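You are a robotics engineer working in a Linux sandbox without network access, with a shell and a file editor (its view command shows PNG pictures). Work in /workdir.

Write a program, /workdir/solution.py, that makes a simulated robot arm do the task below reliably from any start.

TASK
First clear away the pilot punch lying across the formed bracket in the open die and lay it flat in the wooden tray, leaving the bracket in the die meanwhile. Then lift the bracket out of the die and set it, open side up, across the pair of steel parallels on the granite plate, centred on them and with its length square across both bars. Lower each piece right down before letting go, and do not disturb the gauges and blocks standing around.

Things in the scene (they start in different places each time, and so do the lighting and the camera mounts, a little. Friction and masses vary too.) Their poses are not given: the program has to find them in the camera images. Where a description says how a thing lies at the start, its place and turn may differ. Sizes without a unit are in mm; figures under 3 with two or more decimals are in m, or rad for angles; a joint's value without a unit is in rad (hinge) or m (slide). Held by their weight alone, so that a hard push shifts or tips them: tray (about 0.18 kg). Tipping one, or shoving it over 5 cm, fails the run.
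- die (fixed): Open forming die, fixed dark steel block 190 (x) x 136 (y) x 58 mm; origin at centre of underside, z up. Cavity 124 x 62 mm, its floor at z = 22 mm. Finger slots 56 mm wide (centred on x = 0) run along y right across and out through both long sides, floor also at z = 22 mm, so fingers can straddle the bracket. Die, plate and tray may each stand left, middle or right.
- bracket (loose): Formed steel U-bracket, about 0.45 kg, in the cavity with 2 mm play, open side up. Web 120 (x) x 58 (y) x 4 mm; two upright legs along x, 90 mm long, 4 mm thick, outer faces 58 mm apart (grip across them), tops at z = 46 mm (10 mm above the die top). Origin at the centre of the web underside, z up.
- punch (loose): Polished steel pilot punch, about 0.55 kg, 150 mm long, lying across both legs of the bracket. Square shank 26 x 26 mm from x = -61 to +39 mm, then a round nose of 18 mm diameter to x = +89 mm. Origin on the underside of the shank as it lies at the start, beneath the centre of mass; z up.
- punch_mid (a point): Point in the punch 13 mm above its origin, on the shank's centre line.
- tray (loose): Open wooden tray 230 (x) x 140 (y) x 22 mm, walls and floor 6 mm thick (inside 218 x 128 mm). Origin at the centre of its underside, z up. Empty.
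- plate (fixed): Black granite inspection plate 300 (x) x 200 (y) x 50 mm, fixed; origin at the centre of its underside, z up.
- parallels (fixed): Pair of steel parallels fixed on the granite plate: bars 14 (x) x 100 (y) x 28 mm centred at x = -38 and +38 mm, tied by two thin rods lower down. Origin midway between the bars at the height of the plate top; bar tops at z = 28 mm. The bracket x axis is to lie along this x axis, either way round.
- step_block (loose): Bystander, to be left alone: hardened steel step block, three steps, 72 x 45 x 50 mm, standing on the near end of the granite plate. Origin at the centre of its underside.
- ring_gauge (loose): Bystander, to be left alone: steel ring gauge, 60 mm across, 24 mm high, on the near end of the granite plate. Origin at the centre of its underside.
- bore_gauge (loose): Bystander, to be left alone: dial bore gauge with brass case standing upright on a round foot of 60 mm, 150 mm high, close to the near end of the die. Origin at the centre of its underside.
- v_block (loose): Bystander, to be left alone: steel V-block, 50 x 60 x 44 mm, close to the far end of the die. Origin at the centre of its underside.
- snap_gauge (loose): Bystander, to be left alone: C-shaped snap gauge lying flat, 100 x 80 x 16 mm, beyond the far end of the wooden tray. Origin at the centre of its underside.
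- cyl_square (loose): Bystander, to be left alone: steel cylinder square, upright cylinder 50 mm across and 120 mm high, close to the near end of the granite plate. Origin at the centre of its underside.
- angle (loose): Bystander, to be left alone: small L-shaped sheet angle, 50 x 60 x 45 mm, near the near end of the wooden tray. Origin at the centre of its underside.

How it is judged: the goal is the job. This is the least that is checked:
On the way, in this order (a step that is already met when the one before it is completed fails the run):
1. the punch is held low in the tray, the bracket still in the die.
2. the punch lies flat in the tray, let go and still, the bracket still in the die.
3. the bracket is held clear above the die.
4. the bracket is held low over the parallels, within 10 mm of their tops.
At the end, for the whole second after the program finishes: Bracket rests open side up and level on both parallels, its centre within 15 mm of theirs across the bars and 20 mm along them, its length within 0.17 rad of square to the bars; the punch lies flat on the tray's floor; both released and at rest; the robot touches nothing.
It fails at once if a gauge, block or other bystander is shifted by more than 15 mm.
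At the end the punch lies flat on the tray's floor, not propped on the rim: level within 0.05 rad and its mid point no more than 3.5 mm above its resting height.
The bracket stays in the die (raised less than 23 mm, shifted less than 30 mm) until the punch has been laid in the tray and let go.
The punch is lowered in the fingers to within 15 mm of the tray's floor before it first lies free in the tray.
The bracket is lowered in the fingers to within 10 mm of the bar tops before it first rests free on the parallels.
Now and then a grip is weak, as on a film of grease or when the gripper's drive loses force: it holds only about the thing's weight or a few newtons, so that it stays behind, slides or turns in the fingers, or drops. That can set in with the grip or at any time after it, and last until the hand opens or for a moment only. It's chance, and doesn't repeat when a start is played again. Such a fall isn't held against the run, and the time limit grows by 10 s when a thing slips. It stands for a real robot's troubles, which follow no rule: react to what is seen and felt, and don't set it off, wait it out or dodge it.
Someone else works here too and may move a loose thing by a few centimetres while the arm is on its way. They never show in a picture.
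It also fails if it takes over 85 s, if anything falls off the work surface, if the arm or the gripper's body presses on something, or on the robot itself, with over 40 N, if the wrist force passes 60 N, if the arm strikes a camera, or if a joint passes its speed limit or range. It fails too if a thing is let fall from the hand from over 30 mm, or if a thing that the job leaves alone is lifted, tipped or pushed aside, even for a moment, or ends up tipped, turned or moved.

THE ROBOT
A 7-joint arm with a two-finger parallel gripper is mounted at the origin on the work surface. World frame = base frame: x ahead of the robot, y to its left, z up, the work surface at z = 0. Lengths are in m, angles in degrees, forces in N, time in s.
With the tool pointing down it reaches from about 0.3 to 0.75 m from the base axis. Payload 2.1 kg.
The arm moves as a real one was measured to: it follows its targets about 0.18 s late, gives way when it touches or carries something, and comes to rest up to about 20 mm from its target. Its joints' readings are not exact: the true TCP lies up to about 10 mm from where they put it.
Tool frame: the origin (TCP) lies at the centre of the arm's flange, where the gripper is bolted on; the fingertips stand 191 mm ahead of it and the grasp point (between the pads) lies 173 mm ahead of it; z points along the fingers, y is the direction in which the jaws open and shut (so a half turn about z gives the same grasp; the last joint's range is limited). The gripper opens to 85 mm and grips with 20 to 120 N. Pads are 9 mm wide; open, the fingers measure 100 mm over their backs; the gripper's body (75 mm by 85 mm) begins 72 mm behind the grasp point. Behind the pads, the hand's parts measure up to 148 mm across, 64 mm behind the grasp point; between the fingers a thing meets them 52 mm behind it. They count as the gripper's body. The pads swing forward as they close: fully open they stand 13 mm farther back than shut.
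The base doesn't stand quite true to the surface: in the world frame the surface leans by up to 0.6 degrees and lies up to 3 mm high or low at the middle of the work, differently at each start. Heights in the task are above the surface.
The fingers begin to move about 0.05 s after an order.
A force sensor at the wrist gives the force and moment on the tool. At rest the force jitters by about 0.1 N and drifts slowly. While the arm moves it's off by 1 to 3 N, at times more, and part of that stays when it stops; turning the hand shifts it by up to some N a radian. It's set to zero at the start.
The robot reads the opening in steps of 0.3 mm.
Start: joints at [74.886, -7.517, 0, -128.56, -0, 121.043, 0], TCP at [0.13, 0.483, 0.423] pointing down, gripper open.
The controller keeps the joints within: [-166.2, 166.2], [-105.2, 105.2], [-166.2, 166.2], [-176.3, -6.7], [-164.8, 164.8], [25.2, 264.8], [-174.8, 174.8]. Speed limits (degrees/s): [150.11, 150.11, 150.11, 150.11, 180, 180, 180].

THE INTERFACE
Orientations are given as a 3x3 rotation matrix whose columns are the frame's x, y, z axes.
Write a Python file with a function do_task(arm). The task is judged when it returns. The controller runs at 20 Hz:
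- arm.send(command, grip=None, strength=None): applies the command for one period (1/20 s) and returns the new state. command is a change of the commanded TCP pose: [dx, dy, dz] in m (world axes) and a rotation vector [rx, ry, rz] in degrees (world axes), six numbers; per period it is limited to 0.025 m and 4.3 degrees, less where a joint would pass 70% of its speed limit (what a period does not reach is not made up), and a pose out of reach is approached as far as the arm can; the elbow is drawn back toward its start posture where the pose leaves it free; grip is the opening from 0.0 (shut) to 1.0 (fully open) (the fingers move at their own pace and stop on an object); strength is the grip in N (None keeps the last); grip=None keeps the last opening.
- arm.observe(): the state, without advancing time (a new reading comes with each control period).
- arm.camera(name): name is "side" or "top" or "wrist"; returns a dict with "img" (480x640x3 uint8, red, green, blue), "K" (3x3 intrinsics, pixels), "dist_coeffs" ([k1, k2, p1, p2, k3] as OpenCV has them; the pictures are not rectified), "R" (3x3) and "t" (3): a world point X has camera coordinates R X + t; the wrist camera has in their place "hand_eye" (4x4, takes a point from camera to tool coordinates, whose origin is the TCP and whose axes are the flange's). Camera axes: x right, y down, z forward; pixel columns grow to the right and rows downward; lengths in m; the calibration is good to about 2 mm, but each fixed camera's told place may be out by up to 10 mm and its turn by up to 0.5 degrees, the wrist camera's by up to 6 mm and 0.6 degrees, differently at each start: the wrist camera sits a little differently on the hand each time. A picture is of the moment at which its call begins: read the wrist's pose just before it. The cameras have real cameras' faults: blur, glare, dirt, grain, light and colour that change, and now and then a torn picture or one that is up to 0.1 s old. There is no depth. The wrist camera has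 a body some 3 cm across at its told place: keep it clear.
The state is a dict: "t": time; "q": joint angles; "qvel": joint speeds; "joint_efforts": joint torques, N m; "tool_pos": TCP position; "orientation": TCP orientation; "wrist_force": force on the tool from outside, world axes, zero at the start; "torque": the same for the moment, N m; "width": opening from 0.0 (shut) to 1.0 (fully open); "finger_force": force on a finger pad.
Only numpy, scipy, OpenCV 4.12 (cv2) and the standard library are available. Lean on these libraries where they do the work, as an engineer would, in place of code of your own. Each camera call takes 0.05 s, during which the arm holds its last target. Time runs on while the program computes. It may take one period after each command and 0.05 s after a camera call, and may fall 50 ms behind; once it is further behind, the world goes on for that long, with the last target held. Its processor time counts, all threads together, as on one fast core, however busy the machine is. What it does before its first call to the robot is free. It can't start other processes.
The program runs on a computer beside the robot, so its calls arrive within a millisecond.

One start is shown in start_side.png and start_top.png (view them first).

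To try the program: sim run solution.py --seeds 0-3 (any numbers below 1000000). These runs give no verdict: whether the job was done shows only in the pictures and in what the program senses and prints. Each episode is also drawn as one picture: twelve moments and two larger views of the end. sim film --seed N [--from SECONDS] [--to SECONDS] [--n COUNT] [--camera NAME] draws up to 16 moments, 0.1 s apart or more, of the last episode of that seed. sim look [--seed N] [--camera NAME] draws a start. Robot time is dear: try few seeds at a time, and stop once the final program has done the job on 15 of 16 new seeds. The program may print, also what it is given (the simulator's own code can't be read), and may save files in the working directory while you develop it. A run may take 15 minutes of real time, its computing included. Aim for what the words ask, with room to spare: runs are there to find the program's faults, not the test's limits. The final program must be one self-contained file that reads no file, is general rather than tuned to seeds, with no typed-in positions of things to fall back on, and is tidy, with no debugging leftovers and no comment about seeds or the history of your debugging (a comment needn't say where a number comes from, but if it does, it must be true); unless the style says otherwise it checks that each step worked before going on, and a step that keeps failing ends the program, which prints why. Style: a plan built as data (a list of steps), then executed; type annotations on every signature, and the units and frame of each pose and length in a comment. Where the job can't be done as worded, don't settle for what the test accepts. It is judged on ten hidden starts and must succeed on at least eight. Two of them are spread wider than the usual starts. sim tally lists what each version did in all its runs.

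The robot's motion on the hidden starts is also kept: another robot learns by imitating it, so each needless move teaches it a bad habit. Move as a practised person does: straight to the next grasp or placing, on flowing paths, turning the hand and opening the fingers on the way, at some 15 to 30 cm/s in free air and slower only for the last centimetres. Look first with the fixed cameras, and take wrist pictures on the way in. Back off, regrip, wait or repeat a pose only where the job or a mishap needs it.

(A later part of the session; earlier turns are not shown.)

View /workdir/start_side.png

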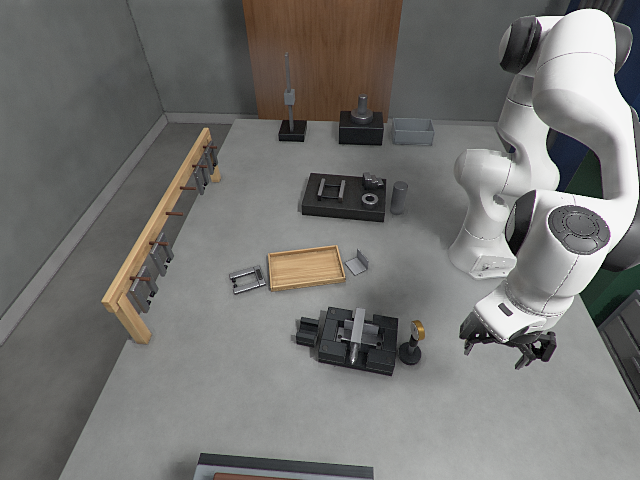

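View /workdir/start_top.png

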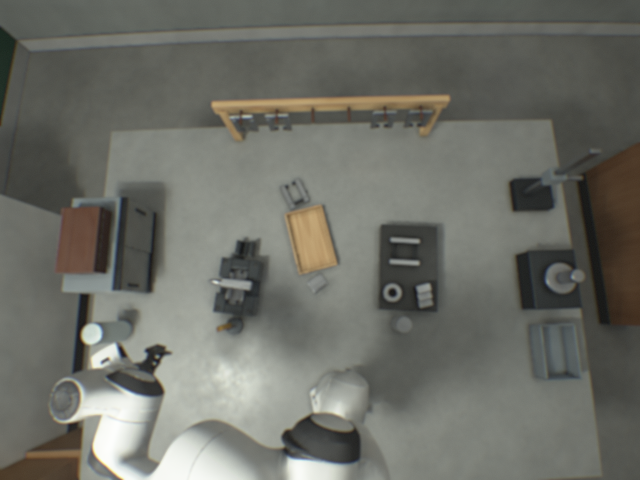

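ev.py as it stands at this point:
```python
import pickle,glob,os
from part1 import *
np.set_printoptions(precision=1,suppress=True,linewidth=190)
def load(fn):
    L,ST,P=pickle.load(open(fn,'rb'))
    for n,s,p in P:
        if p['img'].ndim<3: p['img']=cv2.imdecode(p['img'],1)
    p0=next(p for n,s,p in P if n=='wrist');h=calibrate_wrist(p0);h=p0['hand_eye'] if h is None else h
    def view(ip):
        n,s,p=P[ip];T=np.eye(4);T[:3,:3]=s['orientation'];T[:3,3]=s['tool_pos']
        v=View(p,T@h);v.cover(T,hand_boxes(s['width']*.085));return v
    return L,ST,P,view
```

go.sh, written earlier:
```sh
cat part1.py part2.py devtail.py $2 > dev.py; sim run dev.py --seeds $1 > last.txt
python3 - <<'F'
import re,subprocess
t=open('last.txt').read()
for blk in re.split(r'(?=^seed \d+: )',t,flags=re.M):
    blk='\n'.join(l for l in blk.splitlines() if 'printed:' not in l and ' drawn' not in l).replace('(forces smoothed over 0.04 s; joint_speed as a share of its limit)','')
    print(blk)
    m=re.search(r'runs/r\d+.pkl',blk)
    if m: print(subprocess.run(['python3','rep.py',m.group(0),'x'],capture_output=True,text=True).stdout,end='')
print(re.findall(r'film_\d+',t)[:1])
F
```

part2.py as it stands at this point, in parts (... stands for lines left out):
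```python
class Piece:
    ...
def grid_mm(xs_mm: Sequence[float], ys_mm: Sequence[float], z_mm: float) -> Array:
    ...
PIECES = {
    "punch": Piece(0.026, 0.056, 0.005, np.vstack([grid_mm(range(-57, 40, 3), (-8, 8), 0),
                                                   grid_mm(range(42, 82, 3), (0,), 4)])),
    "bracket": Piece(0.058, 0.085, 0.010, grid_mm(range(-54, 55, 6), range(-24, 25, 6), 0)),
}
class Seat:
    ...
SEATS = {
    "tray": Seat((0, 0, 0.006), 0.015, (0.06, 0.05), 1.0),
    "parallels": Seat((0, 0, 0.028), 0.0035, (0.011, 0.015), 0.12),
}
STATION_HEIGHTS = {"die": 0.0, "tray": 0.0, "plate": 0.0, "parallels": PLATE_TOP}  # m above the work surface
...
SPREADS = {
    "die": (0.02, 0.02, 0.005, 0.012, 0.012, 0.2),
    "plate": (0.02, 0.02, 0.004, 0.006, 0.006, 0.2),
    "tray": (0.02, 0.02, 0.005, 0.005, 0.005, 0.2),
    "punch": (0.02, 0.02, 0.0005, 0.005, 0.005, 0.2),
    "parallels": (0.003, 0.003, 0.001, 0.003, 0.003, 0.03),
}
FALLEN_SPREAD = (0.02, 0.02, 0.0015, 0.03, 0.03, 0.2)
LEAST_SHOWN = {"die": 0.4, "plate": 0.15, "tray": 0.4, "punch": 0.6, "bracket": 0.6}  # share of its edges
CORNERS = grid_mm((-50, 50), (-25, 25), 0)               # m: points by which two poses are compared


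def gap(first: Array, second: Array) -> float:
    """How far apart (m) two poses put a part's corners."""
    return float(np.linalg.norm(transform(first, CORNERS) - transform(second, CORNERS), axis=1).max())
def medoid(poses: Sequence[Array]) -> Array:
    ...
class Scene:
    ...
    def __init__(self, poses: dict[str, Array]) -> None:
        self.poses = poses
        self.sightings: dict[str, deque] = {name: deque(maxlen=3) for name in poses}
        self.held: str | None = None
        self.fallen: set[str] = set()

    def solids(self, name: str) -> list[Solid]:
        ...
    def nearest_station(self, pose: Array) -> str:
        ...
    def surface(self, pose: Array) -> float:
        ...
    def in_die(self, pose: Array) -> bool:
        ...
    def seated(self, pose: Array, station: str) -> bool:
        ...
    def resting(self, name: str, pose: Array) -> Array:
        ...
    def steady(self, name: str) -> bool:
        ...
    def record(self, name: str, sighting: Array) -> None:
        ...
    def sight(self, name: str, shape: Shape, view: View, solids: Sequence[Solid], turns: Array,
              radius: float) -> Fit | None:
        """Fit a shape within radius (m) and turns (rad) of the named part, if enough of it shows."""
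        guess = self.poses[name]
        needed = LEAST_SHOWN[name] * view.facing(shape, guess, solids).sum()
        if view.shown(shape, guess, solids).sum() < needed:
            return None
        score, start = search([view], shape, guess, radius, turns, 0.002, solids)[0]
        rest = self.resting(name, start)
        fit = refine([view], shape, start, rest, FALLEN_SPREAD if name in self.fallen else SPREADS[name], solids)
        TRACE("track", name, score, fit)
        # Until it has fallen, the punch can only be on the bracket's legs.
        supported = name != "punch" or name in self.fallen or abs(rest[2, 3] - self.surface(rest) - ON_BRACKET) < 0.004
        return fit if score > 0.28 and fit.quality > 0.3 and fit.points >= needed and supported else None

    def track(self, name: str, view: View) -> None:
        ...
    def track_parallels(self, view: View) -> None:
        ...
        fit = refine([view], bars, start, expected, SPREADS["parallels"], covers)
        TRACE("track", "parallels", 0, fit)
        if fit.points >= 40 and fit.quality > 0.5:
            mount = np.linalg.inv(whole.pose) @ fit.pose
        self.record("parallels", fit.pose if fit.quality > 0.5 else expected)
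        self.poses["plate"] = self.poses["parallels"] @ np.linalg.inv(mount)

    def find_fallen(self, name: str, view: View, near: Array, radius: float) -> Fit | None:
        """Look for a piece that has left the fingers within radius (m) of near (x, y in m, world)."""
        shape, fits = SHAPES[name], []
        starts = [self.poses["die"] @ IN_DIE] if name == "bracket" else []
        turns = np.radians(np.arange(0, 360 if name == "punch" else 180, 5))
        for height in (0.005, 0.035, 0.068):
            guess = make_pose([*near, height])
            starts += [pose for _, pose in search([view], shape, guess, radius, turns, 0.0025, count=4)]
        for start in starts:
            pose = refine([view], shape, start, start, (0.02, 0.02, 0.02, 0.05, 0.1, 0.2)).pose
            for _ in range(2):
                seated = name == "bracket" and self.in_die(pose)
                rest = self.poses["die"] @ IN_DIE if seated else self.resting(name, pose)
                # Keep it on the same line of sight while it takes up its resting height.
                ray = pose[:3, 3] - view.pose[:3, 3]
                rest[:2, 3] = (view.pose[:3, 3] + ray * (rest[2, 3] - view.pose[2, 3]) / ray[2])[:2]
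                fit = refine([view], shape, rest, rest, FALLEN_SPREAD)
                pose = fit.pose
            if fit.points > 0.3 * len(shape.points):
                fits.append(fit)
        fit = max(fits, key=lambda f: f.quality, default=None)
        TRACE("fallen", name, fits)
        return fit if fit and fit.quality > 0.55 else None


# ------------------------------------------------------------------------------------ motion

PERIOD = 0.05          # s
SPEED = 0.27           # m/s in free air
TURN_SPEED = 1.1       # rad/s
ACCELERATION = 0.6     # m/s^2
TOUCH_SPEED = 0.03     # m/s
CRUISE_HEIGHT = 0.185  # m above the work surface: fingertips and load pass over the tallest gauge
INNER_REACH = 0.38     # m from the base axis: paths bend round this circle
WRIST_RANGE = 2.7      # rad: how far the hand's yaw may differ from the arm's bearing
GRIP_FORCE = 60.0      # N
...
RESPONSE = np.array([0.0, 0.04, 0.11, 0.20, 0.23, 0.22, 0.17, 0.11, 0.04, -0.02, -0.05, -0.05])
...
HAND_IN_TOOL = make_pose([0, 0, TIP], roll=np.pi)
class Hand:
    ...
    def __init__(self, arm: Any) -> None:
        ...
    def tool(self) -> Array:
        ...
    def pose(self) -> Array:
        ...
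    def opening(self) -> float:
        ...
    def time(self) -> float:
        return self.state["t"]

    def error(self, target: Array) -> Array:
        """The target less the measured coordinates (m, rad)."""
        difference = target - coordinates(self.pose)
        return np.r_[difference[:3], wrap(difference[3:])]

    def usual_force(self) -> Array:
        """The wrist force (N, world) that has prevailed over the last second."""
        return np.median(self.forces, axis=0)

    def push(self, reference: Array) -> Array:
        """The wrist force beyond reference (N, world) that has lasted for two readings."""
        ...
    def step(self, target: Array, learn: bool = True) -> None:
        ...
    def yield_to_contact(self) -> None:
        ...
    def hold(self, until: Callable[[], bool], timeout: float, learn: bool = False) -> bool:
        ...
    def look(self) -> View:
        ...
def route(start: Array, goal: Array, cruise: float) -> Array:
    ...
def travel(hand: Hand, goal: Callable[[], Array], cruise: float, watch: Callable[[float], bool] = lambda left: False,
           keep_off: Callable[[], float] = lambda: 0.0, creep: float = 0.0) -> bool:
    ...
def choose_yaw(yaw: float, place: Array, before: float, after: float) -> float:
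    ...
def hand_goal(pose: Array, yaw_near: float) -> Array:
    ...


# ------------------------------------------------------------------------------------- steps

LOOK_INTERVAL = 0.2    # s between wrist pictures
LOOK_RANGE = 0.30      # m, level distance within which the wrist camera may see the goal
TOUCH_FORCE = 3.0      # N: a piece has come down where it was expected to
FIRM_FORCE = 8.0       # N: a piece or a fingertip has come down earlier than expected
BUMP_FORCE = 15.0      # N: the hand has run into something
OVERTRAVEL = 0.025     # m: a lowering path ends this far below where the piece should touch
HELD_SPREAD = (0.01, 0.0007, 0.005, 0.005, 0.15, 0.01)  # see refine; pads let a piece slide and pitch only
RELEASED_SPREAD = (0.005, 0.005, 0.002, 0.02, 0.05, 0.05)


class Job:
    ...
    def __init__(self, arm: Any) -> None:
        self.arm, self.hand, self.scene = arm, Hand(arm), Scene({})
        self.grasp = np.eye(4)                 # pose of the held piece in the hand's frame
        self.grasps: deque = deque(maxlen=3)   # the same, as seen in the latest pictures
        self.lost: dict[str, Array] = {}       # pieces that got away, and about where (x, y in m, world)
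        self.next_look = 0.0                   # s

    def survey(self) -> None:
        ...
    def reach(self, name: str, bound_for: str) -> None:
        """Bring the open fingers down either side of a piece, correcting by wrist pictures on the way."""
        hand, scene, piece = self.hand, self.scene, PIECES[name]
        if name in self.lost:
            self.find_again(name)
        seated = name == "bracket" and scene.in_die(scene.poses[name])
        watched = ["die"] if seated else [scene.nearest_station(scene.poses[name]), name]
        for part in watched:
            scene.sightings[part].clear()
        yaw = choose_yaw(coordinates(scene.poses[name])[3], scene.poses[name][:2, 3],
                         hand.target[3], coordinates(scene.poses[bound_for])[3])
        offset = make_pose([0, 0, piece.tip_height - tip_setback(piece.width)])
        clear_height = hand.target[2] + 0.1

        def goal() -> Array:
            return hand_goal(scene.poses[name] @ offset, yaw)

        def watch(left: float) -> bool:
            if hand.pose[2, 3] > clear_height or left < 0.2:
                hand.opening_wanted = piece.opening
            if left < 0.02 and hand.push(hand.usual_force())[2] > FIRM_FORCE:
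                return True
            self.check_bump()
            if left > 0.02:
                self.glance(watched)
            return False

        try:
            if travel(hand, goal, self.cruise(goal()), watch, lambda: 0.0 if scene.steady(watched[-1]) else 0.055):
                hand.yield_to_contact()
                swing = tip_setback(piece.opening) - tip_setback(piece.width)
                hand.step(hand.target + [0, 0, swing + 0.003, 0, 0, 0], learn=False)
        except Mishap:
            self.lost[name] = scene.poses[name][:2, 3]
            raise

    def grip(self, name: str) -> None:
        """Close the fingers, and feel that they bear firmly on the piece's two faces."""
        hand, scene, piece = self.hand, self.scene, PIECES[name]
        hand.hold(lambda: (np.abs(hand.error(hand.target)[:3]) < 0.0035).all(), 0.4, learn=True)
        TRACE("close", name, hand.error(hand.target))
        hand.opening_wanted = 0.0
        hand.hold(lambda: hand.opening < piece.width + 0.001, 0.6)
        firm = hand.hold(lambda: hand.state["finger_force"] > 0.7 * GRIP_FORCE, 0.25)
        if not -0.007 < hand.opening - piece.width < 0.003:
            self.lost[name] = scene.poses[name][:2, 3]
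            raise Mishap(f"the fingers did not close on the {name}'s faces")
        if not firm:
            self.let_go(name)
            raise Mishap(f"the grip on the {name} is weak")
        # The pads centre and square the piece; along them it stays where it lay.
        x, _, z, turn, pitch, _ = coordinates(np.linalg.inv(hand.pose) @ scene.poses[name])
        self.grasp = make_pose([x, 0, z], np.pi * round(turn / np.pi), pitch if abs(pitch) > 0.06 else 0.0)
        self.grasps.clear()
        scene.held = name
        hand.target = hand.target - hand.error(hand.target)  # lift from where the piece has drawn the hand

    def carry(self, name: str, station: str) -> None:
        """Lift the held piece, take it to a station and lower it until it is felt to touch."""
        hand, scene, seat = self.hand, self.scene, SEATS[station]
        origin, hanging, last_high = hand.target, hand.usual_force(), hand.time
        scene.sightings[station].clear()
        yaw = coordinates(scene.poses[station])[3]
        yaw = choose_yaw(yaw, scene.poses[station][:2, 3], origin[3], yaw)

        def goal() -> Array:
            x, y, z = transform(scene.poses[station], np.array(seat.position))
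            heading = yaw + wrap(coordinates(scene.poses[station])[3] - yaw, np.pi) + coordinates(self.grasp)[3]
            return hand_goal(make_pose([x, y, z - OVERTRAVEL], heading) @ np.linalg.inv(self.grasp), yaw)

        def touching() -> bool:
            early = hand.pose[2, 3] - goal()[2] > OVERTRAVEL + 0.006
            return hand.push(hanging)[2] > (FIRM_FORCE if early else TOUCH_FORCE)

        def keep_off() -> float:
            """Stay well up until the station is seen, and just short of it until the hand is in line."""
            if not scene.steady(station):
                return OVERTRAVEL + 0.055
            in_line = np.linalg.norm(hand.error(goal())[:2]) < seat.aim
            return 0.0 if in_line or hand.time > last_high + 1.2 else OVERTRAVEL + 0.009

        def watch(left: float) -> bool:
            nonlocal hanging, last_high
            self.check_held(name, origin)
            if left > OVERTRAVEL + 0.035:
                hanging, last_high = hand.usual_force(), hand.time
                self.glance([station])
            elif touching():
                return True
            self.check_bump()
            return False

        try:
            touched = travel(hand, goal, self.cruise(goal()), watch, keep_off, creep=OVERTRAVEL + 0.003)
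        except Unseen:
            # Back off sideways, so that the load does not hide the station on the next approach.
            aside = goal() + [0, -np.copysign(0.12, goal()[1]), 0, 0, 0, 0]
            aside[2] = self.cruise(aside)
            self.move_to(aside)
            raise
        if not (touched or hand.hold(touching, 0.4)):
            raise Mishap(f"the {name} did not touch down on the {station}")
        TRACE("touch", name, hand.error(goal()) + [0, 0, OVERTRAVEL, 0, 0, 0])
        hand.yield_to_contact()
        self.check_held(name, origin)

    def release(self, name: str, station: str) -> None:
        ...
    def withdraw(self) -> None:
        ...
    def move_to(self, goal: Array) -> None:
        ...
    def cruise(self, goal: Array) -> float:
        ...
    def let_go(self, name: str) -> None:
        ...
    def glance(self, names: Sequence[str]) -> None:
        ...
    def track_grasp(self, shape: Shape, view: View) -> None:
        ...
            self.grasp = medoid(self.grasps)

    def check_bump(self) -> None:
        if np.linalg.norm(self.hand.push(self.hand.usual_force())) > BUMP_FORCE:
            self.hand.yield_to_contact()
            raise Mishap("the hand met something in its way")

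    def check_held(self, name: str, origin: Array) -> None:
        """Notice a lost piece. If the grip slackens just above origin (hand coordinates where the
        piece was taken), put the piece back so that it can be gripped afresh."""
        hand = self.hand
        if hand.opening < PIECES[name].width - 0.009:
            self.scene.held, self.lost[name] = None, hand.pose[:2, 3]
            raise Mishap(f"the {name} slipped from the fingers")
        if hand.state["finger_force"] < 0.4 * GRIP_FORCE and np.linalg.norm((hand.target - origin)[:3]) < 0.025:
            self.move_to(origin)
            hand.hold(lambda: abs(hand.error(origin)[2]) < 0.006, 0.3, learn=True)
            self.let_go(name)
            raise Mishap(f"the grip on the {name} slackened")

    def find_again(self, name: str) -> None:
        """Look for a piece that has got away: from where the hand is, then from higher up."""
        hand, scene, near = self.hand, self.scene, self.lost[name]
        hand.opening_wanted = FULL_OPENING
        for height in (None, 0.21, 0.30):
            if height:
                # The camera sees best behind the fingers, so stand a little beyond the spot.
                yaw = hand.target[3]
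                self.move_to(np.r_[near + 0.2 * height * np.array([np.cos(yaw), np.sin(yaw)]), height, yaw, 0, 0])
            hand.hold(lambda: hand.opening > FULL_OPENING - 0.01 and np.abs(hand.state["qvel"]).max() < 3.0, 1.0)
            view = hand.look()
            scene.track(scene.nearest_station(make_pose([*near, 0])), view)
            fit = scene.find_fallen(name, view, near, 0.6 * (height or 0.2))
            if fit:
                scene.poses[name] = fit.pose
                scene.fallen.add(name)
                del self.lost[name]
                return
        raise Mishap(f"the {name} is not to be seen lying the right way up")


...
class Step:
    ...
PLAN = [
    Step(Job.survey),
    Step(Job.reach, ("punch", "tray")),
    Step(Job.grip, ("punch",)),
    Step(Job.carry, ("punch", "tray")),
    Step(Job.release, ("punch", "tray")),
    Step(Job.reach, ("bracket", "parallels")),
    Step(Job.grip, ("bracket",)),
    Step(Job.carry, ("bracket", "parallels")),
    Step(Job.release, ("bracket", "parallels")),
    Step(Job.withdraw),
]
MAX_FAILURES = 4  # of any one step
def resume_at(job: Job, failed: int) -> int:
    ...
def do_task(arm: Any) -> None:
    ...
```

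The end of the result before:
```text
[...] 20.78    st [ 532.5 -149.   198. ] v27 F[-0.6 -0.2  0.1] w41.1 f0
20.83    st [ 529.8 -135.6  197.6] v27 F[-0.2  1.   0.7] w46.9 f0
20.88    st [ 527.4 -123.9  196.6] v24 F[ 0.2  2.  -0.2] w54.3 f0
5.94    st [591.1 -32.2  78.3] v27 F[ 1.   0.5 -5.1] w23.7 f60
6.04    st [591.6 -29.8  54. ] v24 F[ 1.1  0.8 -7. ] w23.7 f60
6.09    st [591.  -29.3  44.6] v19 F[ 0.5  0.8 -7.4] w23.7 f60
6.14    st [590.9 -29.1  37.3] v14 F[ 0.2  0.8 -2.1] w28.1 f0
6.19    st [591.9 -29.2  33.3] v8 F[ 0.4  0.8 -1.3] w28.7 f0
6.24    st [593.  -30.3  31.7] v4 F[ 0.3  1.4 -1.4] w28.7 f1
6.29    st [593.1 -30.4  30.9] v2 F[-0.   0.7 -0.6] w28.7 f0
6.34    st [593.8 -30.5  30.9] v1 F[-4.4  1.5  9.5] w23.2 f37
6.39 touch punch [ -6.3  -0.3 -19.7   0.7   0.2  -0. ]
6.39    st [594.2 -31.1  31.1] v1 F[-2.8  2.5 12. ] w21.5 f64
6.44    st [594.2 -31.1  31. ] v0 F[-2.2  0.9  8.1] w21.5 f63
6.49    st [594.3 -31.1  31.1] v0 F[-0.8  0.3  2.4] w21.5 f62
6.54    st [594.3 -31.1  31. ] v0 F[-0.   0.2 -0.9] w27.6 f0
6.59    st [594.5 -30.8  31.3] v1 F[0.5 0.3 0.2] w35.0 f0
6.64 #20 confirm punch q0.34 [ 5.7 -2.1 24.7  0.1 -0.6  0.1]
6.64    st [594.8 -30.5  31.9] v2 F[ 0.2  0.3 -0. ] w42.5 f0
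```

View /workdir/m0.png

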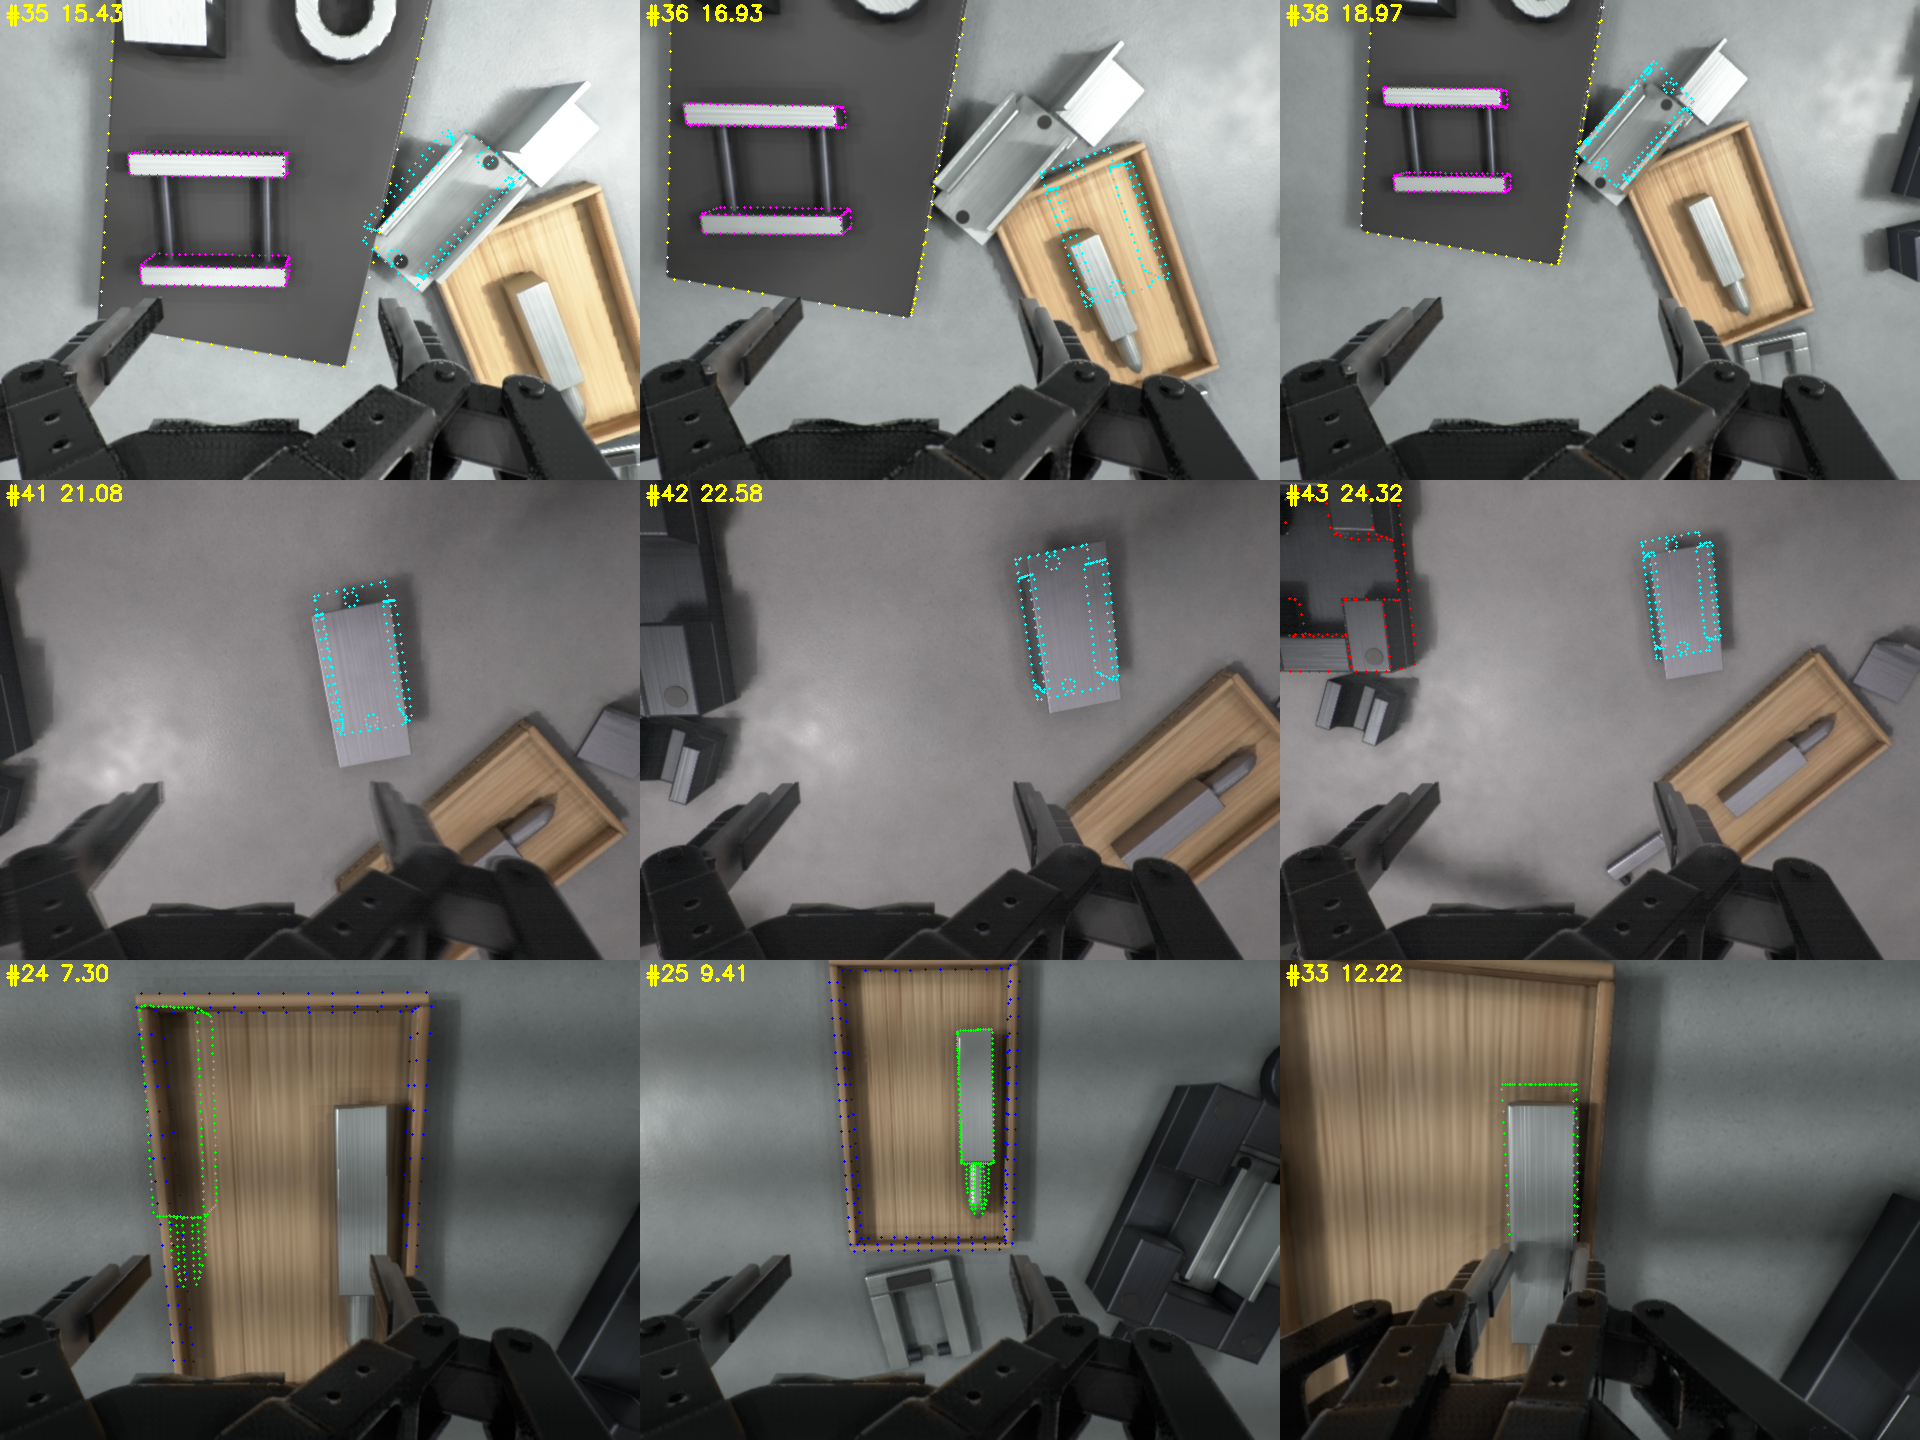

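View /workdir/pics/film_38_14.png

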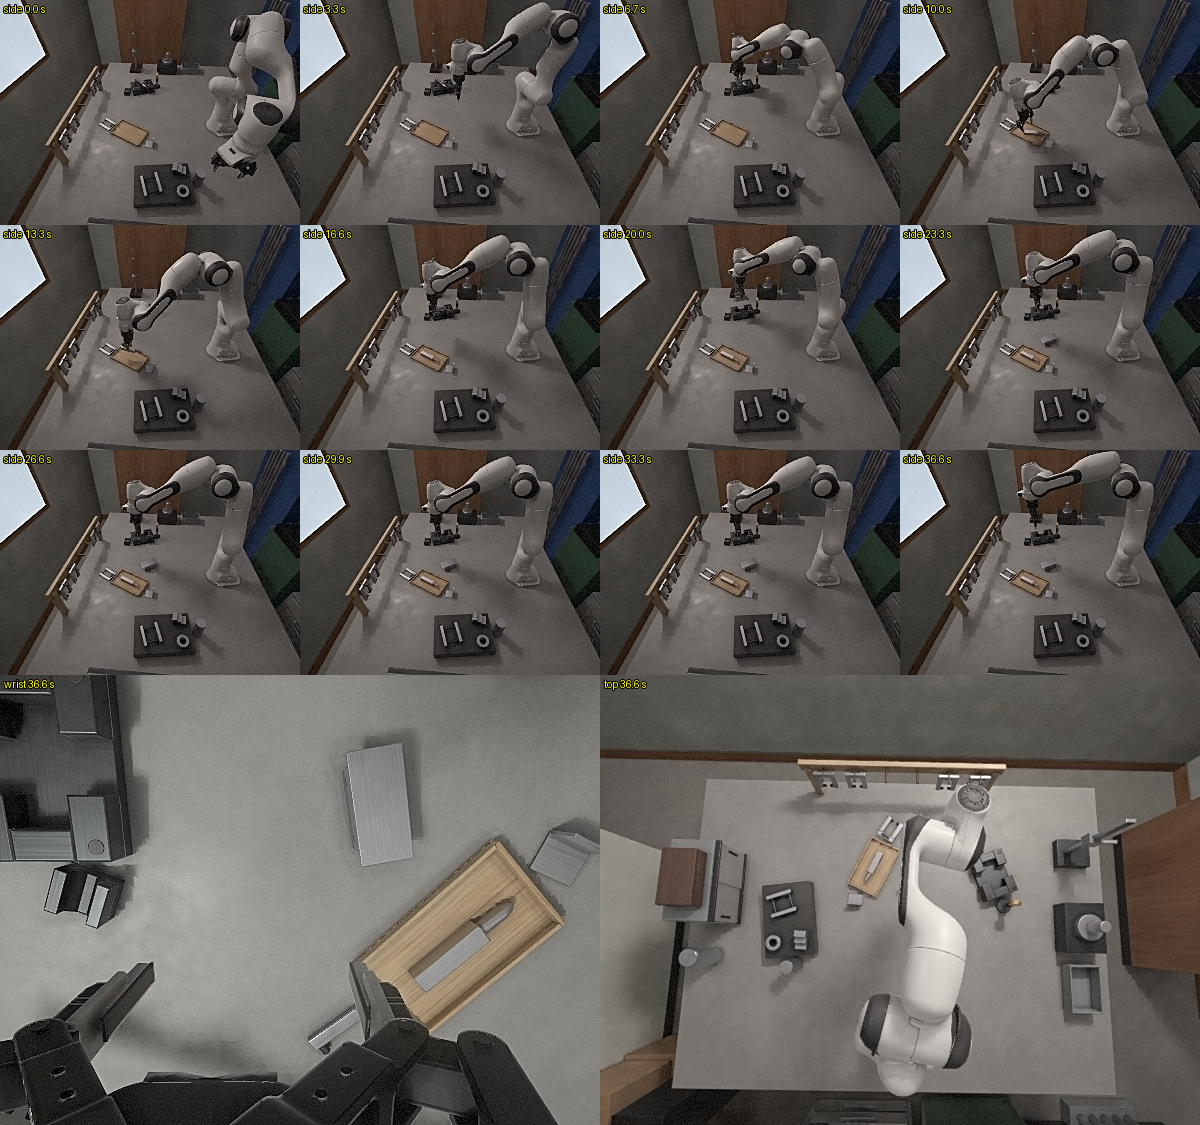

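```bash
cd /workdir; python3 - <<'E'
def sub(s,a,b,new):
    i=s.index(a); j=s.index(b,i); return s[:i]+new+s[j:]
def rep(s,a,b):
    assert a in s,a
    return s.replace(a,b)
s=open('part2.py').read()
s=rep(s,"        self.fallen: set[str] = set()\n","""        self.fallen: set[str] = set()    # pieces that had to be found again
        self.perched: set[str] = set()   # those of them that lie in a way the known supports don't explain
""")
s=rep(s,"        rest = self.resting(name, start)\n","        rest = start if name in self.perched else self.resting(name, start)\n")
s=rep(s,"LEAST_SHOWN =","FREE_SPREAD = (0.02, 0.02, 0.02, 0.2, 0.2, 0.2)\nLEAST_SHOWN =")
s=sub(s,"    def find_fallen","# ------------------------------------------------------------------------------------ motion",'''    def settle(self, name: str, view: View, start: Array) -> Fit:
        """Fit a piece seen roughly at start, taking it to rest on whatever is known to be there."""
        fit = refine([view], SHAPES[name], start, start, FREE_SPREAD)
        for _ in range(2):
            seated = name == "bracket" and self.in_die(fit.pose)
            rest = self.poses["die"] @ IN_DIE if seated else self.resting(name, fit.pose)
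            # Keep it on the same line of sight while it takes up its resting height.
            eye, ray = view.pose[:3, 3], (fit.pose - view.pose)[:3, 3]
            rest[:2, 3] = (eye + ray * (rest[2, 3] - eye[2]) / ray[2])[:2]
            fit = refine([view], SHAPES[name], rest, rest, FALLEN_SPREAD)
        return fit

    def find_fallen(self, name: str, view: View, near: Array, radius: float) -> bool:
        """Look for a piece that has left the fingers within radius (m) of near (x, y in m, world)."""
        shape = SHAPES[name]

        def merit(fit: Fit) -> float:
            return fit.quality if fit.points > 0.3 * len(shape.points) else 0.0

        turns = np.radians(np.arange(0, 360 if name == "punch" else 180, 5))
        matches = [match for height in (0.005, 0.035, 0.068)
                   for match in search([view], shape, make_pose([*near, height]), radius, turns, 0.0025, count=4)]
        starts = [pose for _, pose in sorted(matches, key=lambda match: -match[0])]
        seats = [self.poses["die"] @ IN_DIE] if name == "bracket" else []
        best, perched = max((self.settle(name, view, start) for start in starts + seats), key=merit), False
        TRACE("fallen", name, [best])
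        if merit(best) < 0.65:
            rolls = turn_range(24, 24) if name == "bracket" else [0.0]
            tilted = [search([view], shape, start @ make_pose([0, 0, 0], 0.0, pitch, roll), 0.02, turn_range(5, 5), 0.002)[0][1]
                      for start in starts[:4] for pitch in turn_range(20, 20) for roll in rolls]
            free = max((refine([view], shape, start, start, FREE_SPREAD) for start in tilted), key=merit)
            TRACE("fallen", name, [free])
            if merit(free) > max(merit(best) + 0.08, 0.62):
                best, perched = free, True
        if merit(best) < 0.57:
            return False
        self.poses[name] = best.pose
        self.fallen.add(name)
        self.perched = self.perched - {name} | ({name} if perched else set())
        return True


''')
s=sub(s,"            fit = scene.find_fallen","                del self.lost","            if scene.find_fallen(name, view, near, 0.6 * (height or 0.2)):\n")
s=rep(s,"self.hand.push(self.hand.usual_force())) > BUMP_FORCE","self.hand.push(np.zeros(3))) > BUMP_FORCE")
s=rep(s,"BUMP_FORCE = 15.0","BUMP_FORCE = 16.0")
s=sub(s,"        clear_height = hand.target[2] + 0.1","    def grip(",'''        # A fallen piece may lie close to a wall or a gauge, so the fingers keep closer to it.
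        opening = piece.width + 0.018 if name in scene.fallen and not seated else piece.opening
        clear_height, unloaded = hand.target[2] + 0.1, hand.usual_force()

        def goal() -> Array:
            return hand_goal(scene.poses[name] @ offset, yaw)

        def blocked() -> bool:
            return hand.push(unloaded)[2] > TIP_FORCE

        def watch(left: float) -> bool:
            nonlocal unloaded
            if hand.pose[2, 3] > clear_height or left < 0.2:
                hand.opening_wanted = opening
            if left > 0.02:
                unloaded = hand.usual_force()
                self.glance(watched)
            elif blocked():
                return True
            self.check_bump()
            return False

        try:
            travel(hand, goal, self.cruise(goal()), watch, lambda: 0.0 if scene.steady(watched[-1]) else 0.055)
        except Mishap:
            self.lost[name] = scene.poses[name][:2, 3]
            raise
        hand.hold(lambda: blocked() or hand.arrived(), 0.4, learn=True)
        TRACE("close", name, hand.error(hand.target))
        if blocked():
            # A fingertip stands on something: leave room for the pads to swing forward as they close.
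            hand.yield_to_contact()
            self.move_to(hand.target + [0, 0, tip_setback(opening) - tip_setback(piece.width) + 0.002, 0, 0, 0])

''')
s=rep(s,"""        hand.hold(lambda: (np.abs(hand.error(hand.target)[:3]) < 0.0035).all(), 0.4, learn=True)
        TRACE("close", name, hand.error(hand.target))
        hand.opening_wanted = 0.0
""","""        hand.opening_wanted = 0.0
""")
s=rep(s,"    def usual_force(",'''    def arrived(self) -> bool:
        return bool((np.abs(self.error(self.target)[:3]) < 0.0035).all())

    def usual_force(''')
s=rep(s,"FIRM_FORCE = 8.0       # N: a piece or a fingertip has come down earlier than expected\n","FIRM_FORCE = 8.0       # N: a piece has come down earlier than expected\nTIP_FORCE = 5.0        # N: a fingertip has come down on something\n")
s=sub(s,"    def check_held(","    def find_again",'''    def check_held(self, name: str) -> None:
        if self.hand.opening < PIECES[name].width - 0.009:
            self.scene.held, self.lost[name] = None, self.hand.pose[:2, 3]
            raise Mishap(f"the {name} slipped from the fingers")

    def put_back(self, name: str, origin: Array) -> None:
        """Lower a slipping piece to origin (hand coordinates where it was taken) and let go."""
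        hand = self.hand
        lifted = hand.target[2] - origin[2] > 0.03

        def watch(left: float) -> bool:
            self.check_held(name)
            self.check_bump()
            return False

        travel(hand, lambda: origin, origin[2], watch)
        hand.hold(hand.arrived, 0.3, learn=True)
        self.let_go(name)
        if lifted:
            self.lost[name] = origin[:2]

''')
s=rep(s,"""            self.check_held(name, origin)
            if left""","""            self.check_held(name)
            rising = np.linalg.norm((hand.target - origin)[:2]) < 0.008 and left > 0.1
            if rising and hand.state["finger_force"] < 0.4 * GRIP_FORCE:
                self.put_back(name, origin)
                raise Mishap(f"the grip on the {name} slackened")
            if left""")
s=rep(s,"        self.check_held(name, origin)\n","        self.check_held(name)\n")
s=rep(s,"origin, hanging, last_high = hand.target, hand.usual_force(), hand.time","origin, hanging, last_high = self.taken_at, hand.usual_force(), hand.time")
s=rep(s,"choose_yaw(yaw, scene.poses[station][:2, 3], origin[3], yaw)","choose_yaw(yaw, scene.poses[station][:2, 3], hand.target[3], yaw)")
s=rep(s,"        hand.target = hand.target - hand.error(hand.target)  # lift from where the piece has drawn the hand","        # Lift from where the piece has drawn the hand.\n        self.taken_at = hand.target = hand.target - hand.error(hand.target)")
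s=rep(s,"        self.lost: dict","        self.taken_at = self.hand.target       # hand coordinates (m, rad; world) at the last grip\n        self.lost: dict")
open('part2.py','w').write(s)
E
cat part1.py part2.py > lib.py; cat >> lib.py <<'E'
def TRACE(*a):
    if a[0]=='fallen': print(a[2][0].quality,coordinates(a[2][0].pose)*[1e3,1e3,1e3,57,57,57])
E
cat > t9.py <<'E'
from ev import load
from lib import *
import time
np.set_printoptions(precision=1,suppress=True)
for r,ips in(('r21911866',(35,36,38)),('r21912517',(41,42))):
  L,ST,P,view=load(f'runs/{r}.pkl')
  for ip in ips:
    sc=Scene(survey_fixed([fixed_view(P[i][2]) for i in(0,1)]));t=time.time()
    print(ip,sc.find_fallen('bracket',view(ip),np.array([.45,-.13]) if '866' in r else np.array([.53,-.13]),.12),time.time()-t)
E
python3 t9.py; sed -i 's/SALT=0/SALT=5/' fault.py; sed -i 's/\[:5\]\]/[:1]]/' rep.py; bash go.sh 15-18 fault.py
```

```text
0.3765477835266407 [510.1  12.8  17.9  16.5   0.1  -0.1]
0.7098263073337563 [ 465.8 -116.9   12.3  133.3    0.8  -23.9]
35 True 0.4117734432220459
0.5066424784070396 [534.2 -13.8   2.8  18.8  -0.3   0.4]
0.6624813723250826 [ 468.4 -121.9    1.7  129.3   21.5  -20.1]
36 True 0.3805546760559082
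0.5339452962060831 [516.2 -19.3  10.4  20.6   8.7   3.8]
0.7267229899658645 [ 463.9 -121.    11.6  132.3    4.9  -21.3]
38 True 0.3918602466583252
0.3693431871216417 [496.1 -66.    0.6  31.    0.   -1.3]
0.48101113803957424 [494.8 -65.7  41.6  30.9   0.4  -1.8]
41 False 0.4302651882171631
0.4357411593817393 [489.8 -66.    0.7  30.9   0.9  -0.9]
0.5246571034982063 [490.3 -66.3  44.2  24.7 -16.4  19.8]
42 False 0.40728235244750977

seed 15: ran (29.12 s, 1.02 s of it while the program computed)
  peaks : {'wrist_N': 17.12, 'joint_speed': 0.36}
    FAULT p 5.97 [ 0.607 -0.09   0.387]
    At 6.4 s, carry: the punch slipped from the fingers.
    FAULT b 20.32 [0.444 0.286 0.33 ]
    At 22.3 s, release: the bracket does not lie properly on the parallels.
    Done in 27.8 s.
    /workdir/runs/r21929989.pkl
4.47 close punch [-3.7 -0.8  2.7  0.   0.7 -0.4]
7.37 #12 fallen q0.84 n119 [460.8 -52.7   2.1   8.8  -0.7   0. ]
9.82 close punch [-0.   0.8 -2.6  1.3 -0.2  0.2]
13.42 touch punch [-5.3  4.4 -2.   0.   0.4  0.3]
13.62 #35 confirm punch q0.74 [ 3.6 -5.9  4.6 -0.4 -1.2 -0.1]
17.42 close bracket [-3.2 -0.7 -3.3 -0.   0.1  0.2]
20.92 touch bracket [ -1.    0.4 -19.1   0.1   0.3  -0.4]
21.12 #51 confirm bracket q0.25 [ 1.2  0.1 48.3 -0.8 -0.4  0.9]
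22.32 #52 fallen q0.73 n174 [431.2 300.   76.5 158.7   0.6  -0.2]
22.32 #53 fallen q0.57 n157 [418.8 305.   77.3 158.6   0.4  -0.4]
22.32 #53 fallen q0.66 n174 [430.9 300.1  73.1 158.8   0.6   0.5]
24.36 close bracket [ 3.4  0.   1.5  0.2 -0.5 -0.2]
26.51 touch bracket [-2.3 -1.3 -0.6  0.2  0.1 -0.3]
26.71 #64 confirm bracket q0.51 [  1.9   0.3  29.5 176.5  -1.   -1.4]
seed 16: ran (39.26 s, 3.76 s of it while the program computed)
  peaks : {'wrist_N': 43.29, 'joint_speed': 0.46}
    At 4.1 s, carry: the punch slipped from the fingers.
    FAULT p 6.85 [0.47  0.283 0.265]
    At 7.2 s, carry: the grip on the punch slackened.
    FAULT b 16.55 [0.491 0.215 0.39 ]
    At 16.9 s, carry: the bracket slipped from the fingers.
    At 24.5 s, reach: the wrist camera does not show the goal clearly.
    At 28.6 s, reach: the bracket is not to be seen lying the right way up.
    At 31.7 s, reach: the hand met something in its way.
    At 37.8 s, reach: the wrist camera does not show the goal clearly.
    Stopped: reach failed 4 times, last because the wrist camera does not show the goal clearly.
    /workdir/runs/r21932378.pkl
3.17 close punch [-3.5 -0.   0.6 -0.1 -0.2 -0.1]
5.12 #11 fallen q0.74 n187 [468.3 281.5  70.2 108.3  -0.7   0.2]
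6.65 close punch [-1.3  1.2 -0.8  0.1 -0.8 -0.4]
11.60 touch punch [-2.6 -0.9  2.6 -0.   0.5 -0.1]
11.80 #27 confirm punch q0.82 [3.9 0.2 3.7 0.1 0.  0.8]
15.05 close bracket [-0.5 -0.9 -2.8  0.   0.1  0.1]
17.25 #41 fallen q0.37 n148 [455.2  32.   26.1  13.    0.6  27.5]
17.25 #41 fallen q0.58 n153 [467.3 -28.9  68.5  10.6   1.3 -25.5]
18.90 #42 fallen q0.36 n144 [543.6 -19.2  36.1  12.    0.2  36.7]
18.90 #42 fallen q0.54 n165 [545.   34.7  31.3  14.6 -13.4  23.4]
20.75 #43 fallen q0.59 n156 [511.8 179.5   5.9 171.2  -0.5  -2.6]
20.75 #43 fallen q0.58 n156 [509.1 -44.8  27.5  13.3  -5.4 -24.6]
24.49 #61 fallen q0.49 n175 [525.9 172.7   6.2 171.9  -1.1   0.1]
24.49 #61 fallen q0.48 n170 [521.2 177.6   0.3 171.6 -19.3  -0.4]
26.75 #62 fallen q0.54 n159 [504.6 174.5   5.7 171.4  -0.3   1.1]
26.75 #62 fallen q0.49 n147 [541.   57.4  38.9  12.1  -3.2 -21.6]
28.62 #63 fallen q0.48 n162 [666.1  32.2  18.1  12.4  11.2  -0.1]
28.62 #63 fallen q0.58 n161 [679.9  19.4  -9.5  17.1  -3.5   1.1]
28.62 #64 fallen q0.59 n163 [509.1 172.5   3.7 171.3   0.1   0.1]
28.62 #64 fallen q0.67 n178 [504.  173.  -11.3 170.9  16.6   0.9]
31.94 #76 fallen q0.31 n170 [553.9 177.4   4.2 174.4  -0.5   0.3]
31.94 #76 fallen q0.40 n170 [545.5 179.7   0.2 174.3   1.9  -0.3]
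34.33 #77 fallen q0.58 n156 [496.8 174.7   4.5 171.   -0.2   1.3]
34.33 #77 fallen q0.53 n154 [557.1  44.5   6.8  10.    1.7  -0.9]
seed 17: ran (26.46 s, 0.66 s of it while the program computed)
  peaks : {'wrist_N': 13.81, 'joint_speed': 0.4}
    FAULT p 5.97 [ 0.479 -0.21   0.385]
    At 6.3 s, carry: the punch slipped from the fingers.
    FAULT b 21.82 [0.583 0.404 0.318]
    Done in 25.1 s.
    /workdir/runs/r21929813.pkl
4.42 close punch [-3.3  2.8  1.9  0.2 -0.2 -0.2]
7.33 #14 fallen q0.75 n193 [ 409.7 -281.3    5.9  -77.9   -8.4   -0.1]
10.38 close punch [ 0.8 -0.1 -3.2 -0.2  0.   0. ]
14.53 touch punch [-0.9  1.4 -1.7  0.2  0.4  0.3]
14.72 #41 confirm punch q0.60 [   2.6   -0.4    6.6 -178.9    2.7    0.1]
18.38 close bracket [-3.9  2.2 -1.7  0.2  0.   0.3]
22.32 touch bracket [ -9.9   0.1 -18.8  -0.1   0.6   0.6]
22.52 #56 confirm bracket q0.35 [10.7 -0.9 46.2  0.7 -1.2 -0.3]
23.88 #57 fallen q0.82 n171 [583.  405.2  86.2   7.9  -1.1  -0.1]
seed 18: ran (27.26 s, 4.81 s of it while the program computed)
  peaks : {'wrist_N': 2.18, 'joint_speed': 0.39}
    At 6.0 s, reach: the wrist camera does not show the goal clearly.
    At 12.2 s, grip: the fingers did not close on the punch's faces.
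    At 17.0 s, reach: the punch is not to be seen lying the right way up.
    At 21.1 s, reach: the punch is not to be seen lying the right way up.
    At 25.3 s, reach: the punch is not to be seen lying the right way up.
    Stopped: reach failed 4 times, last because the punch is not to be seen lying the right way up.
    /workdir/runs/r21929043.pkl
4 run
7.03 #19 fallen q0.48 n162 [ 507.  -284.3   54.2   19.3  -40.6    2.6]
7.03 #19 fallen q0.56 n146 [ 503.8 -289.6  -10.    10.7   36.6   -4.8]
8.99 #20 fallen q0.59 n149 [ 552.5 -281.1   61.9 -166.3    6.1    1.1]
8.99 #20 fallen q0.48 n183 [ 564.3 -274.1   -1.4 -169.3   -0.8    2.2]
11.79 close punch [ 2.5 -3.1  2.1 -0.1 -0.2  0. ]
12.84 #30 fallen q0.46 n150 [ 464.  -293.9   41.    13.7  -15.1   -1. ]
12.84 #30 fallen q0.53 n169 [ 461.1 -301.7    8.2   13.    26.    -2.8]
15.11 #31 fallen q0.46 n183 [ 542.3 -277.7   63.  -169.3   11.2   -0. ]
15.11 #31 fallen q0.46 n189 [ 474.7 -299.4    0.7   19.8   14.9    1.1]
17.02 #32 fallen q0.51 n183 [ 549.5 -277.7   64.6 -169.5   11.9    0.2]
17.02 #32 fallen q0.59 n194 [ 482.  -300.4   72.8   13.9  -13.1   -2. ]
17.02 #33 fallen q0.48 n194 [ 486.2 -299.9   43.7   20.3  -26.8   -0.1]
17.02 #33 fallen q0.59 n194 [ 482.2 -300.3   74.    14.   -13.1   -1.8]
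19.23 #34 fallen q0.47 n167 [ 472.3 -301.9   37.    14.2  -20.9   -1.5]
19.23 #34 fallen q0.60 n194 [ 493.4 -296.1   57.    14.   -13.1   -2.1]
21.14 #35 fallen q0.52 n194 [ 472.2 -304.    36.1   13.6  -20.9   -1. ]
21.14 #35 fallen q0.57 n192 [ 458.4 -301.4    2.7   15.    14.6    1.1]
21.14 #36 fallen q0.55 n194 [ 487.9 -294.6   46.7   13.7  -20.7   -0.4]
21.14 #36 fallen q0.52 n192 [ 466.1 -304.1   -1.9   19.4   25.3    1.3]
23.39 #37 fallen q0.49 n174 [ 475.6 -301.    37.5   14.3  -22.    -1.5]
23.39 #37 fallen q0.59 n194 [ 493.2 -296.2   57.6   14.   -14.    -1.8]
25.29 #38 fallen q0.50 n183 [ 549.5 -278.    64.6 -169.6   11.9    0.1]
25.29 #38 fallen q0.58 n194 [ 482.2 -300.4   73.3   13.9  -11.8   -1.5]
['film_42']
```

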